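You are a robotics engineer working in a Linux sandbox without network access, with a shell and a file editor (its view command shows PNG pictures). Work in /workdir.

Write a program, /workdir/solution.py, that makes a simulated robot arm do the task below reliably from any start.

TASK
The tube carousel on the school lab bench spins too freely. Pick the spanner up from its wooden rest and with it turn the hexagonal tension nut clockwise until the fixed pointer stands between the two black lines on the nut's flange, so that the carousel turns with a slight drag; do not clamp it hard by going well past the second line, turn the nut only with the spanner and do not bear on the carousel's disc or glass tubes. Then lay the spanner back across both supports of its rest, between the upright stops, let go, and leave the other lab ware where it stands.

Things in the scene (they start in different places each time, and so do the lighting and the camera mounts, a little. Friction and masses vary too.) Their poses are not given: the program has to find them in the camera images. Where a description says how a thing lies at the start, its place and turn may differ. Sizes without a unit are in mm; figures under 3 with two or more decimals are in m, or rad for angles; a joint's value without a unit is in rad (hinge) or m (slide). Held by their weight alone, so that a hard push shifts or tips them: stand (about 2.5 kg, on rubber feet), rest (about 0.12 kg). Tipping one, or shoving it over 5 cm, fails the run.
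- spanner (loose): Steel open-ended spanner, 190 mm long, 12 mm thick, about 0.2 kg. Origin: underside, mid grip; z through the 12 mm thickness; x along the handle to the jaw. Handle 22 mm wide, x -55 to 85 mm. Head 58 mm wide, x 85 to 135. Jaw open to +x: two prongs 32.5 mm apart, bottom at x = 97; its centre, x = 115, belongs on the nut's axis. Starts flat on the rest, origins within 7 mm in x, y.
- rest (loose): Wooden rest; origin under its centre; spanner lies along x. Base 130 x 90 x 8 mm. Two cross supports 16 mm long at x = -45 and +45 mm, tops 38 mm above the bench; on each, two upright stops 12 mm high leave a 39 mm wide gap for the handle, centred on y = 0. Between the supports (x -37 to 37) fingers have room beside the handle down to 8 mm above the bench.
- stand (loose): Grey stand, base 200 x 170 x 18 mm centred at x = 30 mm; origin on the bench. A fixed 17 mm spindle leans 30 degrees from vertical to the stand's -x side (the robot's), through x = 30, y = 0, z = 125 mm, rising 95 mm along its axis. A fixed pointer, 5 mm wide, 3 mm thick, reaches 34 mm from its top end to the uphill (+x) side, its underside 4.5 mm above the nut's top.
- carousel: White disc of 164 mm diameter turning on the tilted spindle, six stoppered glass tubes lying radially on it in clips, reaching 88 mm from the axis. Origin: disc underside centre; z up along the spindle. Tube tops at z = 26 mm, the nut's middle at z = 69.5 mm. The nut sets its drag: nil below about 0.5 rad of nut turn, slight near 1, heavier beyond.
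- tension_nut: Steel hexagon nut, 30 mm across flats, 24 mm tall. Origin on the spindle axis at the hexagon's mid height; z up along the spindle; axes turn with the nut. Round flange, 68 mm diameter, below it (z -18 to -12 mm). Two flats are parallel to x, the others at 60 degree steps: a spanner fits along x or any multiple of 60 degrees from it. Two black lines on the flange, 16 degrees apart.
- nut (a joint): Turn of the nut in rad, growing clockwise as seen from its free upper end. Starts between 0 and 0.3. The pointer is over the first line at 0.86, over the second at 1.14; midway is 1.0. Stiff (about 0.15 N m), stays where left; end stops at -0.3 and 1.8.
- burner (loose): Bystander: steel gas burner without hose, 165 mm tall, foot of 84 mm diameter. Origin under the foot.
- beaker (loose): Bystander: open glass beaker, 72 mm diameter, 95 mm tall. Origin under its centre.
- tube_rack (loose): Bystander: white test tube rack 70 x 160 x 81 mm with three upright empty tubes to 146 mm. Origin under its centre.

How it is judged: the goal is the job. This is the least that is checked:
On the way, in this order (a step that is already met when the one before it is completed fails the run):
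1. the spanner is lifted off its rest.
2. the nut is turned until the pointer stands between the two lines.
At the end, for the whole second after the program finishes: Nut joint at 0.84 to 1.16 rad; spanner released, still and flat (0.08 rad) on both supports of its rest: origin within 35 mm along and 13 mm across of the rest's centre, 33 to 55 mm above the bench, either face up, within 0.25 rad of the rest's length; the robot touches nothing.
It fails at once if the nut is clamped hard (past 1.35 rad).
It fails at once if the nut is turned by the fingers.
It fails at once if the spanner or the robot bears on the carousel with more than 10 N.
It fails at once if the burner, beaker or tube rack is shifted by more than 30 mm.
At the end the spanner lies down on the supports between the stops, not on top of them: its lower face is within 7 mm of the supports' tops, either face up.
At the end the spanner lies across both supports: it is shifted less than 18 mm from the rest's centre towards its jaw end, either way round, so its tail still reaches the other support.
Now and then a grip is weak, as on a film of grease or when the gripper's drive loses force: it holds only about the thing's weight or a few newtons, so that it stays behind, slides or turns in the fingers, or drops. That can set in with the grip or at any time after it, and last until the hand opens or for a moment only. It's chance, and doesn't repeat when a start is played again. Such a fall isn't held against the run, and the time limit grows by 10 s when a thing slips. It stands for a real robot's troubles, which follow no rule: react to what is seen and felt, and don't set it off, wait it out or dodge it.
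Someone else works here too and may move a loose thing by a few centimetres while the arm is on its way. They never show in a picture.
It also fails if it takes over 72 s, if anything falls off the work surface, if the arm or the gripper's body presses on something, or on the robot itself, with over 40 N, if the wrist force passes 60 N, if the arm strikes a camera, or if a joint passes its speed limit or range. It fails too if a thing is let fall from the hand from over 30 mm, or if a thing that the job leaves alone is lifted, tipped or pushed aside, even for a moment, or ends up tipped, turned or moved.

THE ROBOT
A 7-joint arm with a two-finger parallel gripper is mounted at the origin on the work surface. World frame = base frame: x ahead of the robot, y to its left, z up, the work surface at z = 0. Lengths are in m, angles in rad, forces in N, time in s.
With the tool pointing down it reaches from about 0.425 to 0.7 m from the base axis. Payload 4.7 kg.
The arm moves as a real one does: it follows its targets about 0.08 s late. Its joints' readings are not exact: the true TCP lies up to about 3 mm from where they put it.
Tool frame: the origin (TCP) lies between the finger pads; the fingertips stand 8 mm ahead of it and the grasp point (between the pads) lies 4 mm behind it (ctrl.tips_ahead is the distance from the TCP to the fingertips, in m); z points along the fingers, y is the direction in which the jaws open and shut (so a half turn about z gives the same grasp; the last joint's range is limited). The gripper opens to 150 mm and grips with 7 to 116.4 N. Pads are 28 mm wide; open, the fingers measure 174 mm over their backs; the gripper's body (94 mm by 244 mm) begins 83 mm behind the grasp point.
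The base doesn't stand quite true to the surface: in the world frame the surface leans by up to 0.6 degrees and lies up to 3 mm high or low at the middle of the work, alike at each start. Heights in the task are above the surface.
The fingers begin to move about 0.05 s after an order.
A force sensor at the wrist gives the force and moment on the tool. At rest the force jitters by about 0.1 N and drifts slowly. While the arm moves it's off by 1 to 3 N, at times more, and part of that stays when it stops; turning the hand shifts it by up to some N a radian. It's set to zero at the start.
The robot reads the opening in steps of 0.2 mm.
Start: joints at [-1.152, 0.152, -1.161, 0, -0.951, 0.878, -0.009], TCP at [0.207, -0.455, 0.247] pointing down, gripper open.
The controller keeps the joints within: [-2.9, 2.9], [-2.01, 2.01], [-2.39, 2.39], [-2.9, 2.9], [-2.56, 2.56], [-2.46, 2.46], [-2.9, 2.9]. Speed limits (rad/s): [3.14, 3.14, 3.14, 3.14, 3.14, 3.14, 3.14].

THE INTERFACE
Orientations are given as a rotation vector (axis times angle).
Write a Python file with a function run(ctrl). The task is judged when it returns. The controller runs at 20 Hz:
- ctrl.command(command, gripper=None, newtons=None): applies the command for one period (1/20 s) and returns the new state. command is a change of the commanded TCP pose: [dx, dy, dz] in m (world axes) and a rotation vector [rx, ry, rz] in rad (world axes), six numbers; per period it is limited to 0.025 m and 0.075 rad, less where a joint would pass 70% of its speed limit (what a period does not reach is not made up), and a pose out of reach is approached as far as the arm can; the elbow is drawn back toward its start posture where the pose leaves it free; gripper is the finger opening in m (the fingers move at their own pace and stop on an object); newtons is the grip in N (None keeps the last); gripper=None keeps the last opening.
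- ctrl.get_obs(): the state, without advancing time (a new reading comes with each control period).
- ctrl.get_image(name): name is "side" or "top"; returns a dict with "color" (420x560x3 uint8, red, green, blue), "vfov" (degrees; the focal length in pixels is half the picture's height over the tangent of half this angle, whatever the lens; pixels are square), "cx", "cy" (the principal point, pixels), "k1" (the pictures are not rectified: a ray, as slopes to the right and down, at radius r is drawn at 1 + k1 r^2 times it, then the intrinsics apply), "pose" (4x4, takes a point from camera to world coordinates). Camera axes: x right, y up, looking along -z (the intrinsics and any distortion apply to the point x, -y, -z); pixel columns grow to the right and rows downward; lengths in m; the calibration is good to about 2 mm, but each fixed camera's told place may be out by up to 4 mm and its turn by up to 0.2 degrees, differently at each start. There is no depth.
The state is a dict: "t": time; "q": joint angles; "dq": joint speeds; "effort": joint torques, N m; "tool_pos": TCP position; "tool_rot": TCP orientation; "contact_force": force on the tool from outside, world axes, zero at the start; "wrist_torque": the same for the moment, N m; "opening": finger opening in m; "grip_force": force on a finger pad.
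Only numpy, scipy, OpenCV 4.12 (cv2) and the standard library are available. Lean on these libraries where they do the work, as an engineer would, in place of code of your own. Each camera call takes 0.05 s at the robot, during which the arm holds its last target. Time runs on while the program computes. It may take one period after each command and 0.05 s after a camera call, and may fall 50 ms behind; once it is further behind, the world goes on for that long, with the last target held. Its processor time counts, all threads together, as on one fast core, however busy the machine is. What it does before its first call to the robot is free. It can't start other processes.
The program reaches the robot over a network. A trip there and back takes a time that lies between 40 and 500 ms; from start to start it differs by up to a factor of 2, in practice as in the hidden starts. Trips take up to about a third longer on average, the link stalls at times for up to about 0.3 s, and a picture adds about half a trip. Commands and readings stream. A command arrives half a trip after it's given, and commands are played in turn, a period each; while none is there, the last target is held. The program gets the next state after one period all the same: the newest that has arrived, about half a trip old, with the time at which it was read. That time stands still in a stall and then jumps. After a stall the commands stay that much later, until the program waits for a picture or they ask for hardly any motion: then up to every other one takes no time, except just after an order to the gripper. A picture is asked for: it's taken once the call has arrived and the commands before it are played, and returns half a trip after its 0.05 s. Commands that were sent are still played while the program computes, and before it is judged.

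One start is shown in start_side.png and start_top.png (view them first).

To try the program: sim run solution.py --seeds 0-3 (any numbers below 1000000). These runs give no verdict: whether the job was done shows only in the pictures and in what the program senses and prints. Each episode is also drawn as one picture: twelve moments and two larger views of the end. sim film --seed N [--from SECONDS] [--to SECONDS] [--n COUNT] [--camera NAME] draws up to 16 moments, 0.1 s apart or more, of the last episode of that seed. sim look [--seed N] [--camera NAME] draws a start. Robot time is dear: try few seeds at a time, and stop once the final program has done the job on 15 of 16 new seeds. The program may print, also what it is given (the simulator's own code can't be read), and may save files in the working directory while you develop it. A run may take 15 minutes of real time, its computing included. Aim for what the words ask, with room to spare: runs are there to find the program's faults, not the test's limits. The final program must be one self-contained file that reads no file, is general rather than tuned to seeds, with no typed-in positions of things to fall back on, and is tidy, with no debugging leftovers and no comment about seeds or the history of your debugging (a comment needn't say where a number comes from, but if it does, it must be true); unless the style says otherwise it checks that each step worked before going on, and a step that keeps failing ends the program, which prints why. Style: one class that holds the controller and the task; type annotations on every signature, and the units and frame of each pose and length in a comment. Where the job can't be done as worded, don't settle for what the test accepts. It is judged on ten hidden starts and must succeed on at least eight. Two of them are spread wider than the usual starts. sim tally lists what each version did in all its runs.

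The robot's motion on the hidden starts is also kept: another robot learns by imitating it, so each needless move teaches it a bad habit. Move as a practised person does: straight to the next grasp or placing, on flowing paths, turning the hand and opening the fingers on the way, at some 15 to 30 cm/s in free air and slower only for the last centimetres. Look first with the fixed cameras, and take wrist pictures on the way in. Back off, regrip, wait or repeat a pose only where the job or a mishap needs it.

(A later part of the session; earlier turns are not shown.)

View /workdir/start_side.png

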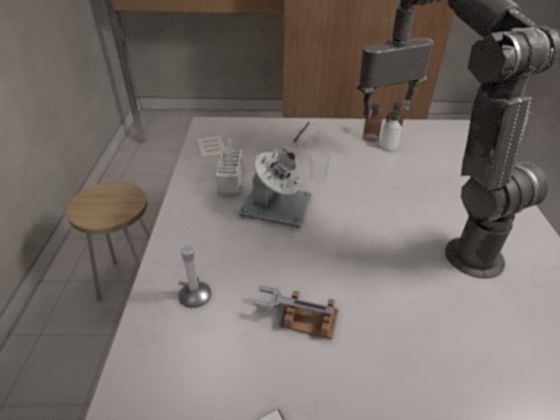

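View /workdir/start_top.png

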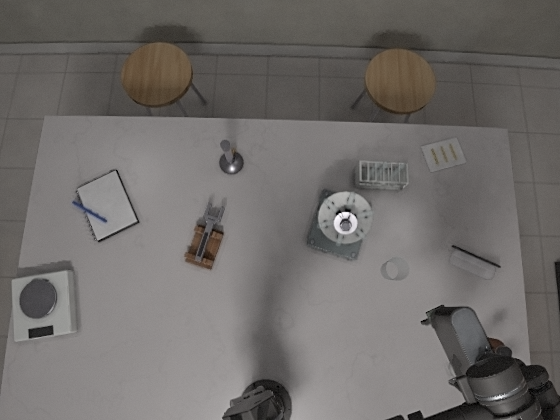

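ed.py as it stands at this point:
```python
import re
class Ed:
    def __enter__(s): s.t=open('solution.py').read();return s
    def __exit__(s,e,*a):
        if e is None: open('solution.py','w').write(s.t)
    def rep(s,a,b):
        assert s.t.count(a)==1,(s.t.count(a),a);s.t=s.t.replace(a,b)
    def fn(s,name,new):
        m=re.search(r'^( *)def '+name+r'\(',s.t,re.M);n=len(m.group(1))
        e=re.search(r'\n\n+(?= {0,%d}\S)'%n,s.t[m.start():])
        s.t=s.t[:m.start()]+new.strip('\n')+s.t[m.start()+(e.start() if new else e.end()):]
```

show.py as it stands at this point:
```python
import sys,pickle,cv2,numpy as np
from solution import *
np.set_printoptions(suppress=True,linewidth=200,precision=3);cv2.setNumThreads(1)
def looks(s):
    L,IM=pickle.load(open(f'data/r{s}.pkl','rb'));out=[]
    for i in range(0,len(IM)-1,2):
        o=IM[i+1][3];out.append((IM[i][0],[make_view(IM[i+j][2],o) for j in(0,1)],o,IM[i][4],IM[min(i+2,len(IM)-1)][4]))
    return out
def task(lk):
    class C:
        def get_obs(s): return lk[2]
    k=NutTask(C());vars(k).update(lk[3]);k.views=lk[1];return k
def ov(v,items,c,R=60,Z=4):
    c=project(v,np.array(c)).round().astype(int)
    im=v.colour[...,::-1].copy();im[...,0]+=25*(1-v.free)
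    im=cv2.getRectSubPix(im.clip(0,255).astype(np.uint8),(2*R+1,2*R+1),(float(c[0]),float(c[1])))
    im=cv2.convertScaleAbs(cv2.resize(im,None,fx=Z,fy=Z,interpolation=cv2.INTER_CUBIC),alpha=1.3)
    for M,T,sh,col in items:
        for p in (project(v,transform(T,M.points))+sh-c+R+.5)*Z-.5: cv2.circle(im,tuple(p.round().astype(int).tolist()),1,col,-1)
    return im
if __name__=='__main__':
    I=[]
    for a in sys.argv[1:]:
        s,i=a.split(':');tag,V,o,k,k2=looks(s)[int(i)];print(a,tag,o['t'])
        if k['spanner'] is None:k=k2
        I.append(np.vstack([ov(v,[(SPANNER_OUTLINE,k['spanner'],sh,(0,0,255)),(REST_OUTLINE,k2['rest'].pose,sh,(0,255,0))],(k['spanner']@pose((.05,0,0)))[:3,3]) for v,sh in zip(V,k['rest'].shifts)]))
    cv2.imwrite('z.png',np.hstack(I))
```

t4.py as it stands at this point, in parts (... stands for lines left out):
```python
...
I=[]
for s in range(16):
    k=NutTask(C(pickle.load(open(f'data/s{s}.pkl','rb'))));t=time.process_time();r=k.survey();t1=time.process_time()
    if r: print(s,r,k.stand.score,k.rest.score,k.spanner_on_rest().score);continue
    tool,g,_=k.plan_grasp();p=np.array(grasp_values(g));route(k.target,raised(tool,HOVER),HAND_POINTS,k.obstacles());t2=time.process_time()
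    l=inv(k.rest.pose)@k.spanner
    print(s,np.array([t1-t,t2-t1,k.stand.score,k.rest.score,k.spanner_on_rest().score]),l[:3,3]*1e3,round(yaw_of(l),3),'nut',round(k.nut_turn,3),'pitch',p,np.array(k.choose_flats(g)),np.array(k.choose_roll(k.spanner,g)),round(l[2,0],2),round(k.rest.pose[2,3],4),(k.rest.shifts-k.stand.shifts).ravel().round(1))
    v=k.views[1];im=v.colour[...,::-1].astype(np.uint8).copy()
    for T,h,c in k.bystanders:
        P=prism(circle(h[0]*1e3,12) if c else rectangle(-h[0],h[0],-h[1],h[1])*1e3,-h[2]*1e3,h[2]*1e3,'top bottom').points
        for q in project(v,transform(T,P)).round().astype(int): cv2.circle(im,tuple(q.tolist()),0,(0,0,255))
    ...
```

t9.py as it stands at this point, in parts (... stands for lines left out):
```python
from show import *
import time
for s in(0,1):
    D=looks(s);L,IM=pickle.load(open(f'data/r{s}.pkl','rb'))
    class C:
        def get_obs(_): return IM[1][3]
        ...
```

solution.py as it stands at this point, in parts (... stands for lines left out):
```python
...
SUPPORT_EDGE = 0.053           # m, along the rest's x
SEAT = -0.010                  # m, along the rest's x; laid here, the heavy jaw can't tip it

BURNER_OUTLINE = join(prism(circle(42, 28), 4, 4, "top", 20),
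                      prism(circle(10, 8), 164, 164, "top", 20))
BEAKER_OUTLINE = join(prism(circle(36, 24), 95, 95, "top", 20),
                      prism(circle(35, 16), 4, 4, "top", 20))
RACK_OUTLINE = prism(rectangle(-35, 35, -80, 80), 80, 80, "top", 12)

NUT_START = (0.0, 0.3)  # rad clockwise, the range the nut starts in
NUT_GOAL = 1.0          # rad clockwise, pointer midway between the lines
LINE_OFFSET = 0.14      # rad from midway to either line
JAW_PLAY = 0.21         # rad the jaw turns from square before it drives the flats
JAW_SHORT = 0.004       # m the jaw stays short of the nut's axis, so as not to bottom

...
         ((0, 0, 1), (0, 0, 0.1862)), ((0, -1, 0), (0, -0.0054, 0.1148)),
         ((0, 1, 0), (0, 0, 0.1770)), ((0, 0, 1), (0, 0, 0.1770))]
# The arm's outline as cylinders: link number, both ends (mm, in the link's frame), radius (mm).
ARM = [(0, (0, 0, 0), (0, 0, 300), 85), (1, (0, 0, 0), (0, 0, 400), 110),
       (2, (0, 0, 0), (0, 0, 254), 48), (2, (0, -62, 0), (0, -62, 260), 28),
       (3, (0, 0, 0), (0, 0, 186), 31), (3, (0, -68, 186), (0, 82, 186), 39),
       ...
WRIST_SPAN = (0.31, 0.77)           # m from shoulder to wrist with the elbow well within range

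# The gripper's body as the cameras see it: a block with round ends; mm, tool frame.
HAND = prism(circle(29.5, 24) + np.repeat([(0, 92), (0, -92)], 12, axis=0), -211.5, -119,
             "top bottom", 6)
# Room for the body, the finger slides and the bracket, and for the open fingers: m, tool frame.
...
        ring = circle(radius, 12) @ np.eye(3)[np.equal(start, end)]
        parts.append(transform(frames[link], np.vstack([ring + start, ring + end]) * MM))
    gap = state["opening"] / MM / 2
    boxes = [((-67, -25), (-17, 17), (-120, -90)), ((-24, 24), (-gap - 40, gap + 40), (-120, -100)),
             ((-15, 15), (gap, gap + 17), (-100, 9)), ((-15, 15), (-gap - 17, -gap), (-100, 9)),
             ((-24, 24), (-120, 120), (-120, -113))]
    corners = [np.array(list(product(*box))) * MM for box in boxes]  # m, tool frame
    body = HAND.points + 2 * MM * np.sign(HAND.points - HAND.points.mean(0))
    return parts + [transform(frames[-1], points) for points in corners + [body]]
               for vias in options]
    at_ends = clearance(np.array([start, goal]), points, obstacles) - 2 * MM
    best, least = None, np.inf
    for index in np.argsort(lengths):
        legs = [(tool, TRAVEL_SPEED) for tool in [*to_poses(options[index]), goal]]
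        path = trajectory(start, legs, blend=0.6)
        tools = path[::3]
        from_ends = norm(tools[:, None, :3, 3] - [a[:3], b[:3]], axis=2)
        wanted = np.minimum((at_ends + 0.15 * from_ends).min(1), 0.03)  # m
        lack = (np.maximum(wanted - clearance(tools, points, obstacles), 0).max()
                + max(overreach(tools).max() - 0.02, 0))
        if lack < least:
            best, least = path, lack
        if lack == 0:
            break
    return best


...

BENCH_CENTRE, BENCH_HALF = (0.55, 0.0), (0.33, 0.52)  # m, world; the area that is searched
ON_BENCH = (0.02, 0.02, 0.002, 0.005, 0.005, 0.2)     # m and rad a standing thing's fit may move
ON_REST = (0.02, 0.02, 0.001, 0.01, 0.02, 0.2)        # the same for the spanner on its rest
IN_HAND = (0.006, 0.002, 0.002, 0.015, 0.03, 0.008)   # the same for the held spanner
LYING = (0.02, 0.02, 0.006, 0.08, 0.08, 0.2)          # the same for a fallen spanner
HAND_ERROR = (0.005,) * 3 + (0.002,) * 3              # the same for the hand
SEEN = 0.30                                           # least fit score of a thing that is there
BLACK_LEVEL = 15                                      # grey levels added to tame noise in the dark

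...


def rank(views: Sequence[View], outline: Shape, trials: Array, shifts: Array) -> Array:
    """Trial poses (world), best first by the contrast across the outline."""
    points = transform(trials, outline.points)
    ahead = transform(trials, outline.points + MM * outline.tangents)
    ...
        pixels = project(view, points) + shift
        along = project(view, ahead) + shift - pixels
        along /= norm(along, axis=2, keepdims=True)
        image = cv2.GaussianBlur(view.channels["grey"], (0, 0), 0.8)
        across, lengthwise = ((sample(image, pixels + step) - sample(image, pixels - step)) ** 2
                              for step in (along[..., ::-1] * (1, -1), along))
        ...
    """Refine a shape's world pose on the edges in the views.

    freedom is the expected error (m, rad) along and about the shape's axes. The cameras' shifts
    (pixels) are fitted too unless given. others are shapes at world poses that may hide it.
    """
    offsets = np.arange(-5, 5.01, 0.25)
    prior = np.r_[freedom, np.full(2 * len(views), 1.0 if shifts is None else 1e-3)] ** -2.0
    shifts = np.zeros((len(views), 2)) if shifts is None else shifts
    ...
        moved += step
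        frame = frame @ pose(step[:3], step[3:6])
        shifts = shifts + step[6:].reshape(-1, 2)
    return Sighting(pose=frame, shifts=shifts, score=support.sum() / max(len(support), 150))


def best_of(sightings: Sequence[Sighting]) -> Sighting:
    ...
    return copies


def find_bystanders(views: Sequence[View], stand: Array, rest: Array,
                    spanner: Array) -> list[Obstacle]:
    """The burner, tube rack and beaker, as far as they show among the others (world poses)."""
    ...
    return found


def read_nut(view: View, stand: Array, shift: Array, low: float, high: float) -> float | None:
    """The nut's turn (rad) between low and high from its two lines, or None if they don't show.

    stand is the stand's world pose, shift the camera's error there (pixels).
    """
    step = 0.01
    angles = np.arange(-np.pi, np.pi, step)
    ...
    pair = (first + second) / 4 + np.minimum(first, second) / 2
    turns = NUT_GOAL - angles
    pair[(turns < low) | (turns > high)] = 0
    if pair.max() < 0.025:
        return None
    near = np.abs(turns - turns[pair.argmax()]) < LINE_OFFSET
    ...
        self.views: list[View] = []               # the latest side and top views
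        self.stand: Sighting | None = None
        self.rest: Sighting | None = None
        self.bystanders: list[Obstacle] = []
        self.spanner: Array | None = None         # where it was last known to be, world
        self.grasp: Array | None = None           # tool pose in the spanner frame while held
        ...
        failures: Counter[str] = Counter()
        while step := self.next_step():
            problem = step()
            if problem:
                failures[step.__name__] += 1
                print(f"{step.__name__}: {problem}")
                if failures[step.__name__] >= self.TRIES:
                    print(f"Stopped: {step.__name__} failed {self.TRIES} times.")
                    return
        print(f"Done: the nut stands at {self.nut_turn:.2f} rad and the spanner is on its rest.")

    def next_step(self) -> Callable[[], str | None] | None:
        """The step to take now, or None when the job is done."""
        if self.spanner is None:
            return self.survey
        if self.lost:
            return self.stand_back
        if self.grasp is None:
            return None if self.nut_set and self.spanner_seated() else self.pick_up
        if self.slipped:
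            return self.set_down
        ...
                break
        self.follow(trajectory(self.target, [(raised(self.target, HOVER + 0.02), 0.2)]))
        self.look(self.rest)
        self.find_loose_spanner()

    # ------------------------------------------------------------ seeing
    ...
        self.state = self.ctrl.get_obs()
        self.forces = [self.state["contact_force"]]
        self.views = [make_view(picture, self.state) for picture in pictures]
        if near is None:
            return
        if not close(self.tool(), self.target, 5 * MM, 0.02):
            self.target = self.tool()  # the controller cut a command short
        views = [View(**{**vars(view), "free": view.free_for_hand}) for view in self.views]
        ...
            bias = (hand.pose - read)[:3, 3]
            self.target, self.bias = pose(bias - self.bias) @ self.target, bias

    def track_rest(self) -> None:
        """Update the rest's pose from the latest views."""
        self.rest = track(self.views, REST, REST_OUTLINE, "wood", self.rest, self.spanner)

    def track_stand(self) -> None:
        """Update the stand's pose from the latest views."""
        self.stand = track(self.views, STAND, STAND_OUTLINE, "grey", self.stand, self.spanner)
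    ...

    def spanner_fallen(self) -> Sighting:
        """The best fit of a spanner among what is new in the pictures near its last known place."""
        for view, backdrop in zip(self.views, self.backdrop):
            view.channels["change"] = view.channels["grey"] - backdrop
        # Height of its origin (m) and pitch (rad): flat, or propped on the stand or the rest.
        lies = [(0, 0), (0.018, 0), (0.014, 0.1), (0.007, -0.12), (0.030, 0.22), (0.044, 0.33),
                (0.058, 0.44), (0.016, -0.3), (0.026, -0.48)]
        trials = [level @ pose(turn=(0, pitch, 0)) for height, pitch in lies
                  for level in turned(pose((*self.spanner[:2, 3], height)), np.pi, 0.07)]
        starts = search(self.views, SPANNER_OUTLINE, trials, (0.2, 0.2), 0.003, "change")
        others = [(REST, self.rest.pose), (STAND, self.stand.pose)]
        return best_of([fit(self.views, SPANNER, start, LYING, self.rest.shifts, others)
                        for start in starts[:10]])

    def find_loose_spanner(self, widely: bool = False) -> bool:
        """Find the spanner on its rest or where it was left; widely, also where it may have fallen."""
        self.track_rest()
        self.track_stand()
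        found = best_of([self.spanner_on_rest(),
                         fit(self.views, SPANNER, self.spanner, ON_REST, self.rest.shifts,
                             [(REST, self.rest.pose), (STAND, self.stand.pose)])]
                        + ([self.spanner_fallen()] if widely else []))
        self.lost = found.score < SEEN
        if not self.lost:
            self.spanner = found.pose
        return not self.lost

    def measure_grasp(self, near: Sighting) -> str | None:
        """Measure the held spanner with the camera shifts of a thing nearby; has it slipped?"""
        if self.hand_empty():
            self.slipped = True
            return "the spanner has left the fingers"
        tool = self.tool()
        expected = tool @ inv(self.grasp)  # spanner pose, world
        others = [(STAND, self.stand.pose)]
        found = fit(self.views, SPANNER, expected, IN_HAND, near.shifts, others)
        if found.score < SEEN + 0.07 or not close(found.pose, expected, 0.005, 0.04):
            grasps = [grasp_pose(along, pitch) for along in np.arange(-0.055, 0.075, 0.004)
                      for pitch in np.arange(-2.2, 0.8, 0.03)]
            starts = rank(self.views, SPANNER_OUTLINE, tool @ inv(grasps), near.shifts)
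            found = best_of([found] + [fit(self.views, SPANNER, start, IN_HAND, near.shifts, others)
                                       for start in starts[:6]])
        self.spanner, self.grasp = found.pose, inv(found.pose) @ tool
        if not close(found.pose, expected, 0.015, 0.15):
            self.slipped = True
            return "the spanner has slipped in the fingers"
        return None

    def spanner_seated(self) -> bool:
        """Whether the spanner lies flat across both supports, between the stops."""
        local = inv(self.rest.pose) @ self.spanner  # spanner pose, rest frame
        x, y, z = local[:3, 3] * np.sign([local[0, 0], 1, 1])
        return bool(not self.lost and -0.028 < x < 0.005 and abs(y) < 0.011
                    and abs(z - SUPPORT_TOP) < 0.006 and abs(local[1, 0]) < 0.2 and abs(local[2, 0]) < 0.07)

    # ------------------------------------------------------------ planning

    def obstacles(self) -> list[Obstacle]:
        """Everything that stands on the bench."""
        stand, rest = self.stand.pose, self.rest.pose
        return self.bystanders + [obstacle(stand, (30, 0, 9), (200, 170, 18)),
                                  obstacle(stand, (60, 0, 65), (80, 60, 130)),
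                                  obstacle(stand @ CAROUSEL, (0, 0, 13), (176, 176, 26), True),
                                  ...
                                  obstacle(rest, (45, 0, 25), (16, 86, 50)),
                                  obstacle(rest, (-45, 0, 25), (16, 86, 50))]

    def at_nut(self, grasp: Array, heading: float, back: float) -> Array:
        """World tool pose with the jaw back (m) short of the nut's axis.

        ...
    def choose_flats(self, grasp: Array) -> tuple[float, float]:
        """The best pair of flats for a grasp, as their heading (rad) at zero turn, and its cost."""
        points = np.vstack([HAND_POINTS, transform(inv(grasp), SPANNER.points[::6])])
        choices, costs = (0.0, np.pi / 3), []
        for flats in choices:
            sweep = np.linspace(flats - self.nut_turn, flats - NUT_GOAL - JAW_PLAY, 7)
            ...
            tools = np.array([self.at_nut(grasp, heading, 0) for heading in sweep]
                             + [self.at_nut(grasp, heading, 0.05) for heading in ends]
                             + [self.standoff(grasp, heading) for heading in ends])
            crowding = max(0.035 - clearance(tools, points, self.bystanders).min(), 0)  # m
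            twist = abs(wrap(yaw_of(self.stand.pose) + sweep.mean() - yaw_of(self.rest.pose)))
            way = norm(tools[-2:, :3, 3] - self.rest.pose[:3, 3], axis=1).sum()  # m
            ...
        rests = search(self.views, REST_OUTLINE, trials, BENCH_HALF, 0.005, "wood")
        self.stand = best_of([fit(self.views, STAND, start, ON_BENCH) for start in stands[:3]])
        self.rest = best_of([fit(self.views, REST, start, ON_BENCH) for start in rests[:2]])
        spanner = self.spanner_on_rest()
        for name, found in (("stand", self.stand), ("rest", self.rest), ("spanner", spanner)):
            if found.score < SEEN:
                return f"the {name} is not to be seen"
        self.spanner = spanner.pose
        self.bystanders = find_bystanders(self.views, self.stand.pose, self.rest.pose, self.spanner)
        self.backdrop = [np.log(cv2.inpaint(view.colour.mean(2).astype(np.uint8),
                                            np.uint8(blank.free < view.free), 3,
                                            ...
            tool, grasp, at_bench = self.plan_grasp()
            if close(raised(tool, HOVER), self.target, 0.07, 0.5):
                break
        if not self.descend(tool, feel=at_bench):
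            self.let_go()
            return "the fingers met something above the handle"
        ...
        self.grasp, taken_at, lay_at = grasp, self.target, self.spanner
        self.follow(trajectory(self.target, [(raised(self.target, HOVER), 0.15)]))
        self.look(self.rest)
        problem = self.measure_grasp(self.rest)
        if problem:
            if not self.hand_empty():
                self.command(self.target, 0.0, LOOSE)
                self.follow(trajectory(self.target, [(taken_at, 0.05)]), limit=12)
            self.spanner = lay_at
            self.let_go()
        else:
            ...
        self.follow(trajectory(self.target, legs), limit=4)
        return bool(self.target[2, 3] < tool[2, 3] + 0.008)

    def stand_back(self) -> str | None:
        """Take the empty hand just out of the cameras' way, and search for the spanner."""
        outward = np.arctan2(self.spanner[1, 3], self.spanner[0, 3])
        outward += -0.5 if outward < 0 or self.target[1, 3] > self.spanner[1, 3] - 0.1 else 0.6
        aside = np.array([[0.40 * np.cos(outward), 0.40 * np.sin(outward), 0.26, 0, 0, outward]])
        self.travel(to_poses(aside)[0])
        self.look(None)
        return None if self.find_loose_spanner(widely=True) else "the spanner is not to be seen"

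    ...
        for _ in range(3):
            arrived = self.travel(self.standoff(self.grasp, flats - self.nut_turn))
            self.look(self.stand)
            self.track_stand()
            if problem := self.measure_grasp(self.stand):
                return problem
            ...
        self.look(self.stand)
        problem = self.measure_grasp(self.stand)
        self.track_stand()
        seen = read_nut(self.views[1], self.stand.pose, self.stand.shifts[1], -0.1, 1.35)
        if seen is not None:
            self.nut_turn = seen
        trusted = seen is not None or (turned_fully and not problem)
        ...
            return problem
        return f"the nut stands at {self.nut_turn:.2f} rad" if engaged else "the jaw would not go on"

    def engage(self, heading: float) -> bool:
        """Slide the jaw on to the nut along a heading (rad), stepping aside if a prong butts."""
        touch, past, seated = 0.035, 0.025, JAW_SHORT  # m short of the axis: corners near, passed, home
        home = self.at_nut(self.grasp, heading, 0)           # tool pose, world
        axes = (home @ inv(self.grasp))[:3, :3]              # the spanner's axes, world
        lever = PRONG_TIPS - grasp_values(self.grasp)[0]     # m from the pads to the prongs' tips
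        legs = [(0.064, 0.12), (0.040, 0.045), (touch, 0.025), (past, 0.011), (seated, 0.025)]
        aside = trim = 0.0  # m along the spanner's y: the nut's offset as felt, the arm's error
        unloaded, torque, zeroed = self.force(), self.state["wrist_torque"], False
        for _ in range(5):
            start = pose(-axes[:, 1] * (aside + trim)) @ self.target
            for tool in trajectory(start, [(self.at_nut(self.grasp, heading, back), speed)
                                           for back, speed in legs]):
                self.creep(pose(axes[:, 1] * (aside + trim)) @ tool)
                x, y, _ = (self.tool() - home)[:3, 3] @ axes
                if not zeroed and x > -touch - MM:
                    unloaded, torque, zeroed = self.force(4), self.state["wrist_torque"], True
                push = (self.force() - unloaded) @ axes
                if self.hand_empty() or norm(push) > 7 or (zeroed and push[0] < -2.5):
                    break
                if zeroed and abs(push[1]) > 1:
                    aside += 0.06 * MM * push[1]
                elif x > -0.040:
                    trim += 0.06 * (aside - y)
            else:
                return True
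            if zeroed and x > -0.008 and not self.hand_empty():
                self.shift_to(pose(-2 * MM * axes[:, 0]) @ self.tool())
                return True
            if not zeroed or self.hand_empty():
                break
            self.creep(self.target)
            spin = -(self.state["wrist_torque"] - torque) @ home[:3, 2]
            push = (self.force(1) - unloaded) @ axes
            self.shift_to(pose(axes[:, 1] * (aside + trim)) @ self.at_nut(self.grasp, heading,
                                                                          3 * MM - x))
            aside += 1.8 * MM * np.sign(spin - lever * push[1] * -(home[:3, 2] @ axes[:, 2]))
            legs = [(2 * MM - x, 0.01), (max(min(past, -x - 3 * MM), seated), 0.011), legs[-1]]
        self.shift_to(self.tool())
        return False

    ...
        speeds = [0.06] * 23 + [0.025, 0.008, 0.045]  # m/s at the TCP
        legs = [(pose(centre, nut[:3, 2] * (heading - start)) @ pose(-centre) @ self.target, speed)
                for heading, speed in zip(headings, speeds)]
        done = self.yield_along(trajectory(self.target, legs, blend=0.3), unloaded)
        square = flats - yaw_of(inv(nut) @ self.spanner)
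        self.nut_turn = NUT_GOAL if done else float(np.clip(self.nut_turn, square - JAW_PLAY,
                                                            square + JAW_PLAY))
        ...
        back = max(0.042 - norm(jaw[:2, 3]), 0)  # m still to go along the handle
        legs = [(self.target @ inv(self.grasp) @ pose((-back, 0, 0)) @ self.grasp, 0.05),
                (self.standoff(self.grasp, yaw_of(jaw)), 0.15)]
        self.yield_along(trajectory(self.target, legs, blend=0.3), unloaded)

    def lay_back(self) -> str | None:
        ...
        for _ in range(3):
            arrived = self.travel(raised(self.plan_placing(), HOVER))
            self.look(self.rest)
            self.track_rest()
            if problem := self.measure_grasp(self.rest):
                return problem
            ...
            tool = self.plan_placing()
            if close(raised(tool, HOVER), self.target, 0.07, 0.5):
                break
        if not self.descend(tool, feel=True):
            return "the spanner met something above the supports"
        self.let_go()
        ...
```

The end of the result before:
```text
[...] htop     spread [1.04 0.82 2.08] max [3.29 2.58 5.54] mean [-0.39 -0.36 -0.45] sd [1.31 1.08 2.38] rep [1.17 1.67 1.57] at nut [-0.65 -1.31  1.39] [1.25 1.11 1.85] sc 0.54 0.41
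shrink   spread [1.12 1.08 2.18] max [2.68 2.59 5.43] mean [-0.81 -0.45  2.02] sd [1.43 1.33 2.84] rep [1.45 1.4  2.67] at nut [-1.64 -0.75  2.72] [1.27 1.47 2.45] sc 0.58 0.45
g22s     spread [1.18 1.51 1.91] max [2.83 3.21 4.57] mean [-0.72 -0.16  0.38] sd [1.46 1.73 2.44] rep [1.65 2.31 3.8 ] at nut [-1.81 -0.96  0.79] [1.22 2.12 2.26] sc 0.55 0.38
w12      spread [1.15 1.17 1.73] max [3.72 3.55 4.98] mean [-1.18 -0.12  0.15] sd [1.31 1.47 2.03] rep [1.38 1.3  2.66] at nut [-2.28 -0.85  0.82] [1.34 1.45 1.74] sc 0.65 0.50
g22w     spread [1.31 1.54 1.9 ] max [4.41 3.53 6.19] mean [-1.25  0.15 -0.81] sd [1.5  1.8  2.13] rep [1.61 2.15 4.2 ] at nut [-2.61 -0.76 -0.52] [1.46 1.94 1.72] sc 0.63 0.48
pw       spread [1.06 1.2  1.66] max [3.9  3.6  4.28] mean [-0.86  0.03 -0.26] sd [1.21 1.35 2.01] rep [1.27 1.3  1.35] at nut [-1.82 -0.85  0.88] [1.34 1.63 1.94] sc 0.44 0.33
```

```bash
cd /workdir; python3 - <<'E'
from ed import Ed
with Ed() as e:
    e.rep("-211.5, -119,","-211.5, -110,")
    e.rep(",\n             ((-24, 24), (-120, 120), (-120, -113))]","]")
    e.rep("(-gap - 40, gap + 40), (-120, -100))","(-gap - 40, gap + 40), (-110, -96))")
    e.rep("(1, (0, 0, 0), (0, 0, 400), 110),","(1, (0, 0, 0), (0, 0, 342), 75),\n       (1, (0, -110, 342), (0, 110, 342), 58),")
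    e.rep("ON_REST = (0.02, 0.02, 0.001, 0.01, 0.02, 0.2)        #","ON_REST = (0.02, 0.02, 0.0002, 0.003, 0.003, 0.2)     #")
    e.rep('''    return Sighting(pose=frame, shifts=shifts, score=support.sum() / max(len(support), 150))''',
'''    return Sighting(pose=frame, shifts=shifts,
                    score=(support.sum() + 60 * CLUTTER) / (len(support) + 60))''')
    e.rep('''that may hide it.
''','''that may hide it.
    The score is the mean edge support, drawn towards that of clutter when few points show.
''')
    e.rep("SEEN = 0.30  ","CLUTTER = 0.25                                        # fit score that chance edges reach\nSEEN = 0.36  ")
    e.fn('spanner_on_rest','''
    def spanner_on_rest(self, tips: Sequence[float] = (0, 0.43, 0.48)) -> Sighting:
        """The best fit of a spanner on the rest, tipped jaw down over a support by one of tips (rad)."""
        edge = self.rest.pose @ pose((SUPPORT_EDGE, 0, SUPPORT_TOP))  # world
        trials = [level @ pose(turn=(0, tip, 0)) @ pose((-SUPPORT_EDGE, 0, 0))
                  for level in turned(edge, 0.15, 0.05) for tip in tips]
        starts = search(self.views, SPANNER_OUTLINE, trials, (0.022, 0.022), 0.0025)
        return best_of([self.fit_spanner(start, ON_REST, self.rest) for start in starts[:3]])

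    def fit_spanner(self, start: Array, freedom: Sequence[float], near: Sighting) -> Sighting:
        """Fit the spanner from a world pose, with the camera shifts of a thing near it."""
        return fit(self.views, SPANNER, start, freedom, near.shifts,
                   [(REST, self.rest.pose), (STAND, self.stand.pose)])
''')
    e.rep('''        others = [(REST, self.rest.pose), (STAND, self.stand.pose)]
        return best_of([fit(self.views, SPANNER, start, LYING, self.rest.shifts, others)
                        for start in starts[:10]])''','''        return best_of([self.fit_spanner(start, LYING, self.rest) for start in starts[:10]])''')
    e.rep("spanner = self.spanner_on_rest()\n","spanner = self.spanner_on_rest(np.arange(0, 0.5, 0.08))\n")
    e.fn('find_loose_spanner','''
    def find_loose_spanner(self, widely: bool = False) -> bool:
        """Find the spanner where it was or on its rest; widely, also where it may have fallen."""
        found = self.fit_spanner(self.spanner, ON_REST, self.rest)
        if close(found.pose, self.spanner, 3 * MM, 0.04):
            found.pose = self.spanner
        found.score += 0.03  # other places must fit clearly better
        found = best_of([found, self.spanner_on_rest()] + ([self.spanner_fallen()] if widely else []))
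        self.lost = found.score < SEEN
        if not self.lost:
            self.spanner = found.pose
        return not self.lost
''')
    e.fn('measure_grasp','''
    def measure_grasp(self, near: Sighting) -> str | None:
        """Measure the held spanner with the camera shifts of a thing nearby; has it slipped?"""
        if self.hand_empty():
            self.slipped = True
            return "the spanner has left the fingers"
        tool = self.tool()
        centred = grasp_pose(*grasp_values(self.grasp))
        centred[2, 3] = self.grasp[2, 3]
        expected = tool @ inv(centred)  # spanner pose, world
        found = self.fit_spanner(expected, IN_HAND, near)
        if found.score < SEEN + 0.12:
            trials = tool @ inv([grasp_pose(along, pitch) for along in np.arange(-0.06, 0.08, 0.004)
                                 for pitch in np.arange(-2.2, 0.8, 0.03)])
            trials = trials[transform(trials, SPANNER_OUTLINE.points)[..., 2].min(1) > 0]
            starts = rank(self.views, SPANNER_OUTLINE, trials, near.shifts)
            other = best_of([self.fit_spanner(start, IN_HAND, near) for start in starts[:5]])
            if other.score > max(found.score + 0.05, SEEN):
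                found = other
        change = difference(inv(expected @ JAW) @ found.pose @ JAW, np.eye(4))  # jaw frame
        if norm(change[:3]) < 0.007:
            change[[2, 3, 4]] /= 2  # the cameras see height no better than it is already known
        self.spanner = expected @ JAW @ pose(change[:3], change[3:]) @ inv(JAW)
        self.grasp = inv(self.spanner) @ tool
        self.slipped = not close(self.spanner, expected, 0.015, 0.15)
        return "the spanner has slipped in the fingers" if self.slipped else None
''')
    e.rep('''        for view, backdrop in zip(self.views, self.backdrop):
            view.channels["change"] = view.channels["grey"] - backdrop
''','')
    e.rep('''        if near is None:
            return
''','''        if self.spanner is None:
            return
        for view, backdrop in zip(self.views, self.backdrop):
            view.channels["change"] = view.channels["grey"] - backdrop
        self.track_things()
''')
    e.rep('image = cv2.GaussianBlur(view.channels["grey"], (0, 0), 0.8)','image = cv2.GaussianBlur(view.channels["change"], (0, 0), 0.8)')
    e.rep("best first by the contrast across the outline","best first by the new contrast across the outline")
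    e.fn('track_stand','')
    e.fn('track_rest','''
    def track_things(self) -> None:
        """Follow whatever someone has moved since the last look."""
        self.rest = track(self.views, REST, REST_OUTLINE, "wood", self.rest, self.spanner)
        self.stand = track(self.views, STAND, STAND_OUTLINE, "grey", self.stand, self.spanner)
        views = self.views_of_bystanders()
        for name, frame in self.bystanders.items():
            outline, least, _, _ = BYSTANDERS[name]
            for found in search(views, outline, [frame], (0.06, 0.06), 0.004, least=least):
                self.bystanders[name] = found

    def views_of_bystanders(self) -> list[View]:
        """The latest views with the stand, the rest and the spanner blanked out."""
        views = without(without(self.views, STAND, self.stand.pose), REST, self.rest.pose)
        return without(views, SPANNER, self.spanner)

    def find_bystanders(self) -> None:
        """Find the burner, the tube rack and the beaker, as far as they show round the stand."""
        views = self.views_of_bystanders()
        middle = pose((BENCH_CENTRE[0], self.stand.pose[1, 3], 0))  # world
        for name, (outline, least, span, _) in BYSTANDERS.items():
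            half = BENCH_HALF - 1.2 * np.abs(outline.points[:, :2]).max()
            for found in search(views, outline, turned(middle, span, 0.1), half, 0.004,
                                least=least)[:1]:
                self.bystanders[name] = found
                views = without(views, outline, found)
''')
    e.fn('find_bystanders','')
    e.t=e.t.replace("            self.track_stand()\n","").replace("        self.track_stand()\n","").replace("            self.track_rest()\n","")
    e.rep("self.bystanders = find_bystanders(self.views, self.stand.pose, self.rest.pose, self.spanner)","self.find_bystanders()")
    e.rep("self.bystanders: list[Obstacle] = []","self.bystanders: dict[str, Array] = {}    # their poses, world")
    a=e.t.index("BURNER_OUTLINE = ");b=e.t.index("NUT_START = ")
    e.t=e.t[:a]+'''# Per bystander: outline, least match, range of turns to try (rad), and the room it takes up as
# (size in mm, is it a cylinder) for parts that stand on its origin.
BYSTANDERS = {
    "burner": (join(prism(circle(42, 28), 4, 4, "top", 20), prism(circle(10, 8), 164, 164, "top", 20)),
               0.25, 0, [((36, 36, 166), True), ((86, 86, 30), True)]),
    "rack": (prism(rectangle(-35, 35, -80, 80), 80, 80, "top", 14),
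             0.2, 1.55, [((70, 160, 146), False)]),
    "beaker": (join(prism(circle(36, 24), 95, 95, "top", 20), prism(circle(35, 16), 4, 4, "top", 20)),
               0.16, 0, [((76, 76, 96), True)])}

'''+e.t[b:]
    e.rep('''    def obstacles(self)''','''    def bystander_obstacles(self) -> list[Obstacle]:
        """The lab ware that is to be left alone."""
        return [obstacle(frame, (0, 0, size[2] / 2), size, cylinder)
                for name, frame in self.bystanders.items() for size, cylinder in BYSTANDERS[name][3]]

    def obstacles(self)''')
    a=e.t.index("        return self.bystanders + [");b=e.t.index("    def at_nut")
    e.t=e.t[:a]+'''        return [obstacle(stand, (30, 0, 9), (200, 170, 18)),
                obstacle(stand, (60, 0, 65), (80, 60, 130)),
                obstacle(stand @ CAROUSEL, (0, 0, 13), (176, 176, 26), True),
                obstacle(stand @ NUT, (0, 0, -10), (70, 70, 66), True),
                obstacle(rest, (0, 0, 4), (130, 90, 8)),
                obstacle(rest, (45, 0, 25), (16, 86, 50)),
                obstacle(rest, (-45, 0, 25), (16, 86, 50)),
                *self.bystander_obstacles()]

'''+e.t[b:]
    e.rep("clearance(tools, points, self.bystanders).min(), 0)  # m","clearance(tools, points, others).min(), 0)  # m")
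    e.rep("        choices, costs = (0.0, np.pi / 3), []","        others = self.bystander_obstacles()\n        choices, costs = (0.0, np.pi / 3), []")
    e.rep("        self.travel(to_poses(aside)[0])\n        self.look(None)","        self.travel(to_poses(aside)[0])\n        self.look(self.rest)")
    e.rep('''    for index in np.argsort(lengths):
''','''    for index in np.argsort(lengths):
        if lengths[index] >= least:
            break
''')
    e.rep('''        if lack < least:
            best, least = path, lack
        if lack == 0:
            break
''','''        cost = lengths[index] + 15 * lack
        if cost < least:
            best, least = path, cost
''')
    e.rep("JAW_PLAY = 0.21         # rad the jaw turns from square before it drives the flats","JAW_PLAY = 0.245        # rad the hand leads the nut by: the jaw's play and the grip's give")
    e.rep("shift: Array, low: float, high: float) -> float | None:","shift: Array, low: float, high: float,\n             least: float = 0.012) -> float | None:")
    e.rep("camera's error there (pixels).\n","camera's error there (pixels), and least the\n    share by which the lines must be darker than the flange.\n")
    e.rep("if pair.max() < 0.025:","if pair.max() < least:")
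    e.rep('''        seen = read_nut(self.views[1], self.stand.pose, self.stand.shifts[1], -0.1, 1.35)
''','''        top = (self.views[1], self.stand.pose, self.stand.shifts[1])
        seen = read_nut(*top, self.nut_turn - 0.12, self.nut_turn + 0.12)
        if seen is None or problem or not turned_fully:
            seen = read_nut(*top, -0.1, 1.35, least=0.03)
''')
    e.fn('engage','''
    def engage(self, heading: float) -> bool:
        """Slide the jaw on to the nut along a heading (rad), stepping aside if a prong butts."""
        touch, past = 0.036, 0.025  # m short of the axis as the prongs meet and pass the corners
        home = self.at_nut(self.grasp, heading, 0)        # tool pose, world
        axes = (home @ inv(self.grasp))[:3, :3]           # the spanner's axes, world
        legs = [(0.064, 0.12), (0.040, 0.045), (touch, 0.025), (past, 0.012), (JAW_SHORT, 0.028)]
        aside = np.zeros(3)                               # m, spanner axes; the nut's offset as felt
        unloaded, torque = self.force(), None             # N and N m, world, before the contact
        for _ in range(5):
            start = pose(-axes @ aside) @ self.target
            for tool in trajectory(start, [(self.at_nut(self.grasp, heading, back), speed)
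                                           for back, speed in legs]):
                self.creep(pose(axes @ aside) @ tool)
                short = (home - self.tool())[:3, 3] @ axes[:, 0]  # m
                if torque is None and short < touch + MM:
                    unloaded, torque = self.force(4), self.state["wrist_torque"]
                push = (self.force() - unloaded) @ axes
                butts = torque is not None and push[0] < (-2.5 if short > past - 4 * MM else -5)
                if butts or norm(push) > 7 or self.hand_empty():
                    break
                if torque is not None:
                    aside[1:] += 0.08 * MM * (push - np.clip(push, -1, (1, 1, 2)))[1:]
            else:
                return True
            if torque is None or self.hand_empty() or short < 0.010:
                break
            # The moment about the tool's axis, less the sideways force's share, tells the prong.
            lever = (inv(self.grasp) @ (PRONG_TIPS, 0, JAW[2, 3], 1))[0]  # m, along the tool's x
            moment = ((self.state["wrist_torque"] - torque) @ home[:3, 2]
                      - lever * (self.force(1) - unloaded) @ home[:3, 1])
            self.shift_to(pose(axes @ aside) @ self.at_nut(self.grasp, heading, short + MM))
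            aside[1] -= 1.8 * MM * np.sign(moment)
            eased = pose(axes @ aside) @ self.at_nut(self.grasp, heading, short + 5 * MM)
            self.follow(trajectory(self.target, [(eased, 0.015)]))
            legs = [(min(past, short - 3 * MM), 0.012), legs[-1]]
        self.shift_to(self.tool())
        return bool(short < 0.010 and not self.hand_empty())
''')
    e.fn('descend','''
    def descend(self, tool: Array, beyond: float = 0.0) -> bool:
        """Come down on a world tool pose, or feel for a touch up to beyond (m) below it."""
        legs = [(raised(tool, 0.028), 0.15)]
        if not beyond:
            return self.follow(trajectory(self.target, legs + [(tool, 0.06)]), limit=8)
        legs += [(raised(tool, beyond + 0.002), 0.055), (raised(tool, -beyond), 0.012)]
        self.follow(trajectory(self.target, legs), limit=4.5)
        return bool(self.target[2, 3] < tool[2, 3] + 0.007)
''')
    e.rep("self.descend(tool, feel=at_bench)","self.descend(tool, 0.005 if at_bench else 0.0)")
    e.rep("self.descend(tool, feel=True)","self.descend(tool, 0.001)")
    e.fn('let_go','''
    def let_go(self, rise: float = HOVER + 0.02) -> None:
        """Open the fingers, rise (m) clear of the spanner and see where it lies."""
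        self.grasp, self.slipped = None, False
        for _ in range(20):
            self.command(self.target, OPEN, FIRM)
            if self.state["opening"] > HANDLE_WIDTH + 6 * MM:
                break
        self.follow(trajectory(self.target, [(raised(self.target, rise), 0.2)]), limit=np.inf)
        self.look(self.rest)
        self.find_loose_spanner()
''')
    e.rep('''        if problem:
            if not self.hand_empty():
                self.command(self.target, 0.0, LOOSE)
                self.follow(trajectory(self.target, [(taken_at, 0.05)]), limit=12)
            self.spanner = lay_at
            self.let_go()''','''        if self.state["grip_force"] < 0.75 * FIRM:
            problem = problem or "the grip is weak"
        if problem:
            if not self.hand_empty():
                self.command(self.target, 0.0, LOOSE if self.slipped else FIRM)
                self.follow(trajectory(self.target, [(taken_at, 0.06)]), limit=12)
            self.spanner = lay_at
            self.let_go(taken_at[2, 3] + HOVER - self.target[2, 3])''')
    e.rep("legs, blend=0.3), unloaded)\n        square","legs), unloaded)\n        square")
E
sed -i 's/track_rest track_stand/track_things/' rec.txt; sed -i 's/in k.bystanders:/in k.bystander_obstacles():/' t4.py
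cat > replay.py <<'E'
from show import *
import time
from multiprocessing import Pool
def one(s):
    L,IM=pickle.load(open(f'data/r{s}.pkl','rb'));cur=[0];out=[]
    class C:
        def get_obs(_): return IM[cur[0]+1][3]
        def get_image(_,n): return IM[cur[0]+(n=='top')][2]
    k=NutTask(C());k.survey();sc=[];f0=k.fit_spanner
    def f(*a): r=f0(*a);sc.append(r.score);return r
    k.fit_spanner=f
    for i in range(2,len(IM),2):
        cur[0]=i;a=IM[i][4];k.grasp=a['grasp'];k.spanner=a['spanner'];near=k.stand if 'set_nut' in IM[i][0] else k.rest;sc.clear();old=k.rest,k.stand
        t=time.process_time();k.look(near);r=k.find_loose_spanner('stand_back' in IM[i][0]) if k.grasp is None else k.measure_grasp(near)
        out.append(f"{s}:{i//2} {IM[i][0][-1]} {r} {np.array(sc[:1]+[max(sc[1:],default=0)]).round(2)} {(difference(inv(a['spanner'])@k.spanner,np.eye(4))*1e3).round()} {time.process_time()-t:.2f} {'' if old[0] is k.rest and old[1] is k.stand else 'MOVED'}")
    return '\n'.join(out)
with Pool(4) as p: print('\n'.join(p.map(one,sys.argv[1:])))
E
export OMP_NUM_THREADS=1; python3 replay.py 5 8 9 11; python3 t4.py | cut -c1-130
```

```text
5:1 pick_up True [0.46 0.46] [ -9.  -0.   0.   0.   0. -12.] 0.19 
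5:2 pick_up None [0.4 0.4] [ 6.  0.  3. -3.  2. -3.] 0.28 
5:3 set_nut None [0.53 0.  ] [  0.  -3.  -7.   2. -18.  16.] 0.10 
5:4 set_nut None [0.54 0.  ] [-3.  3.  2. -3. 20.  7.] 0.10 
5:5 lay_back None [0.38 0.39] [ 2.  1.  1. -4.  9. -8.] 0.29 
5:6 let_go True [0.48 0.48] [-0.  0.  0. -0. -0.  0.] 0.18 
8:1 pick_up True [0.52 0.52] [0. 0. 0. 0. 0. 0.] 0.19 
8:2 pick_up None [0.52 0.  ] [-1.  1.  4. -1.  3. -2.] 0.08 
8:3 set_nut None [0.51 0.  ] [ -2.  -4.  -4.  -2. -16.   4.] 0.10 
8:4 set_nut None [0.53 0.  ] [-5. -4.  4.  2. -6. -8.] 0.11 
8:5 lay_back None [0.49 0.  ] [  4.   1.   0. -28.  16.  -6.] 0.09 
8:6 let_go True [0.51 0.54] [-0.  0.  0. -0. -0.  0.] 0.18 
9:1 pick_up True [0.46 0.46] [ 0. -0.  0.  0.  0. -0.] 0.19 
9:2 pick_up None [0.47 0.49] [2. 1. 3. 5. 7. 0.] 0.30 
9:3 set_nut None [0.52 0.  ] [ -1.  -3.  -6. -13. -31.  -1.] 0.11 
9:4 set_nut None [0.52 0.  ] [-5.  1.  6.  1.  4.  5.] 0.11 
9:5 lay_back None [0.44 0.44] [  3.   6.   9. -16.   9. -13.] 0.30 
9:6 let_go True [0.5  0.52] [-0.  0.  0.  0.  0.  0.] 0.20 
9:7 pick_up None [0.39 0.39] [  3.   1.   6.   2. -12.  -2.] 0.30 
9:8 lay_back None [0.41 0.41] [ -3.   1.  -3.  -2. -14.  16.] 0.31 
9:9 lay_back None [0.47 0.47] [  5.  -3.   4. -10.  -6.  -7.] 0.31 
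9:10 let_go True [0.5 0.5] [0. 0. 0. 0. 0. 0.] 0.19 
11:1 pick_up True [0.38 0.38] [ 0. -0.  0.  0.  0. -0.] 0.17 
11:2 pick_up None [0.36 0.35] [-3.  2.  6.  4.  1. -3.] 0.28 
11:3 let_go True [0.39 0.38] [-0.  0.  0. -0. -0.  0.] 0.16 
11:4 pick_up None [0.37 0.36] [-5.  1. 10.  5. -1. -0.] 0.26 
11:5 let_go True [0.36 0.37] [ 0. -0.  0.  0.  0. -0.] 0.17 
11:6 pick_up the spanner has left the fingers [0] [-0.  0.  0. -0. -0.  0.] 0.07 
11:7 let_go True [0.37 0.38] [ 2. -6. -0.  0.  0. 43.] 0.17 
11:8 pick_up False [0.33 0.33] [ 0.  0. -0.  0. -0.  0.] 0.15 
11:9 pick_up None [0.34 0.35] [-2.  3.  3.  2. -3. -4.] 0.26 
11:10 let_go True [0.35 0.34] [-0.  0. -0. -0.  0.  0.] 0.17 
0 [0.453 0.041 0.622 0.495 0.569] [ 0.673  3.837 38.114] -0.034 nut 0.229 pitch [ 0.012 -0.   ] [1.047 0.961] [0. 0.] 0.0 0.0009 [
1 [0.426 0.04  0.591 0.489 0.582] [ 0.11  -2.939 38.014] -0.012 nut 0.289 pitch [ 0.014 -0.   ] [0.    0.582] [0. 0.] 0.0 0.0012 [
2 [0.411 0.039 0.614 0.548 0.525] [-3.152  1.065 38.13 ] -0.017 nut 0.111 pitch [ 0.016 -0.   ] [0.    0.812] [0. 0.] 0.0 -0.0001 
3 [0.401 0.04  0.682 0.483 0.53 ] [ 2.724 -3.907 38.153] 0.008 nut 0.294 pitch [0.01 0.16] [0.    0.966] [0. 0.] 0.0 0.0002 [-0.  
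4 [0.412 0.04  0.664 0.504 0.538] [ 3.941 -1.411 38.148] -0.001 nut 0.177 pitch [ 0.01 -0.  ] [0.    0.936] [0. 0.] 0.0 0.0008 [ 0
5 [0.393 0.039 0.681 0.498 0.562] [-5.561  3.769 38.136] -0.021 nut 0.241 pitch [ 0.018 -0.   ] [1.047 0.638] [0. 0.] 0.0 -0.0005 
6 [0.41  0.037 0.629 0.512 0.513] [ 1.987 -3.582 42.278] 0.035 nut 0.261 pitch [ 0.01 -0.  ] [0.    0.913] [0. 0.] -0.08 -0.0007 [
7 [0.429 0.042 0.603 0.509 0.594] [ 3.446 -0.429 38.074] -0.012 nut 0.024 pitch [ 0.01 -0.  ] [1.047 0.758] [0. 0.] 0.0 0.0002 [ 0
8 [0.393 0.037 0.673 0.501 0.555] [-4.411 -0.133 38.098] -0.017 nut 0.021 pitch [0.018 0.16 ] [0.  0.9] [-0.12  0.36] 0.0 0.0007 [
9 [0.368 0.038 0.675 0.463 0.573] [-6.502 -0.516 38.04 ] -0.032 nut 0.293 pitch [0.02 0.08] [1.047 0.893] [0. 0.] 0.0 0.0001 [ 0.1
10 [0.374 0.036 0.62  0.504 0.569] [-1.499  3.153 38.101] -0.014 nut 0.19 pitch [ 0.016 -0.   ] [1.047 1.307] [0. 0.] 0.0 -0.0001 
11 [0.381 0.036 0.573 0.481 0.474] [11.441  1.584 61.662] -0.005 nut 0.115 pitch [ 0.004 -0.   ] [1.047 0.728] [0. 0.] -0.46 0.000
12 [0.379 0.039 0.661 0.537 0.52 ] [ 4.58   3.068 42.096] 0.001 nut 0.046 pitch [ 0.01 -0.  ] [0.    0.958] [0. 0.] -0.08 0.0004 [
13 [0.372 0.036 0.677 0.542 0.465] [10.383  4.572 61.579] -0.005 nut 0.24 pitch [ 0.006 -0.   ] [0.    1.155] [0. 0.] -0.46 0.0019
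14 [0.386 0.038 0.634 0.48  0.57 ] [-1.412  1.267 38.076] -0.038 nut 0.23 pitch [ 0.014 -0.   ] [0.    0.907] [-0.18  0.54] 0.0 0.
15 [0.365 0.036 0.664 0.498 0.554] [-0.498  4.753 38.086] 0.022 nut 0.268 pitch [ 0.014 -0.   ] [1.047 0.791] [0. 0.] 0.0 0.0003 [
```

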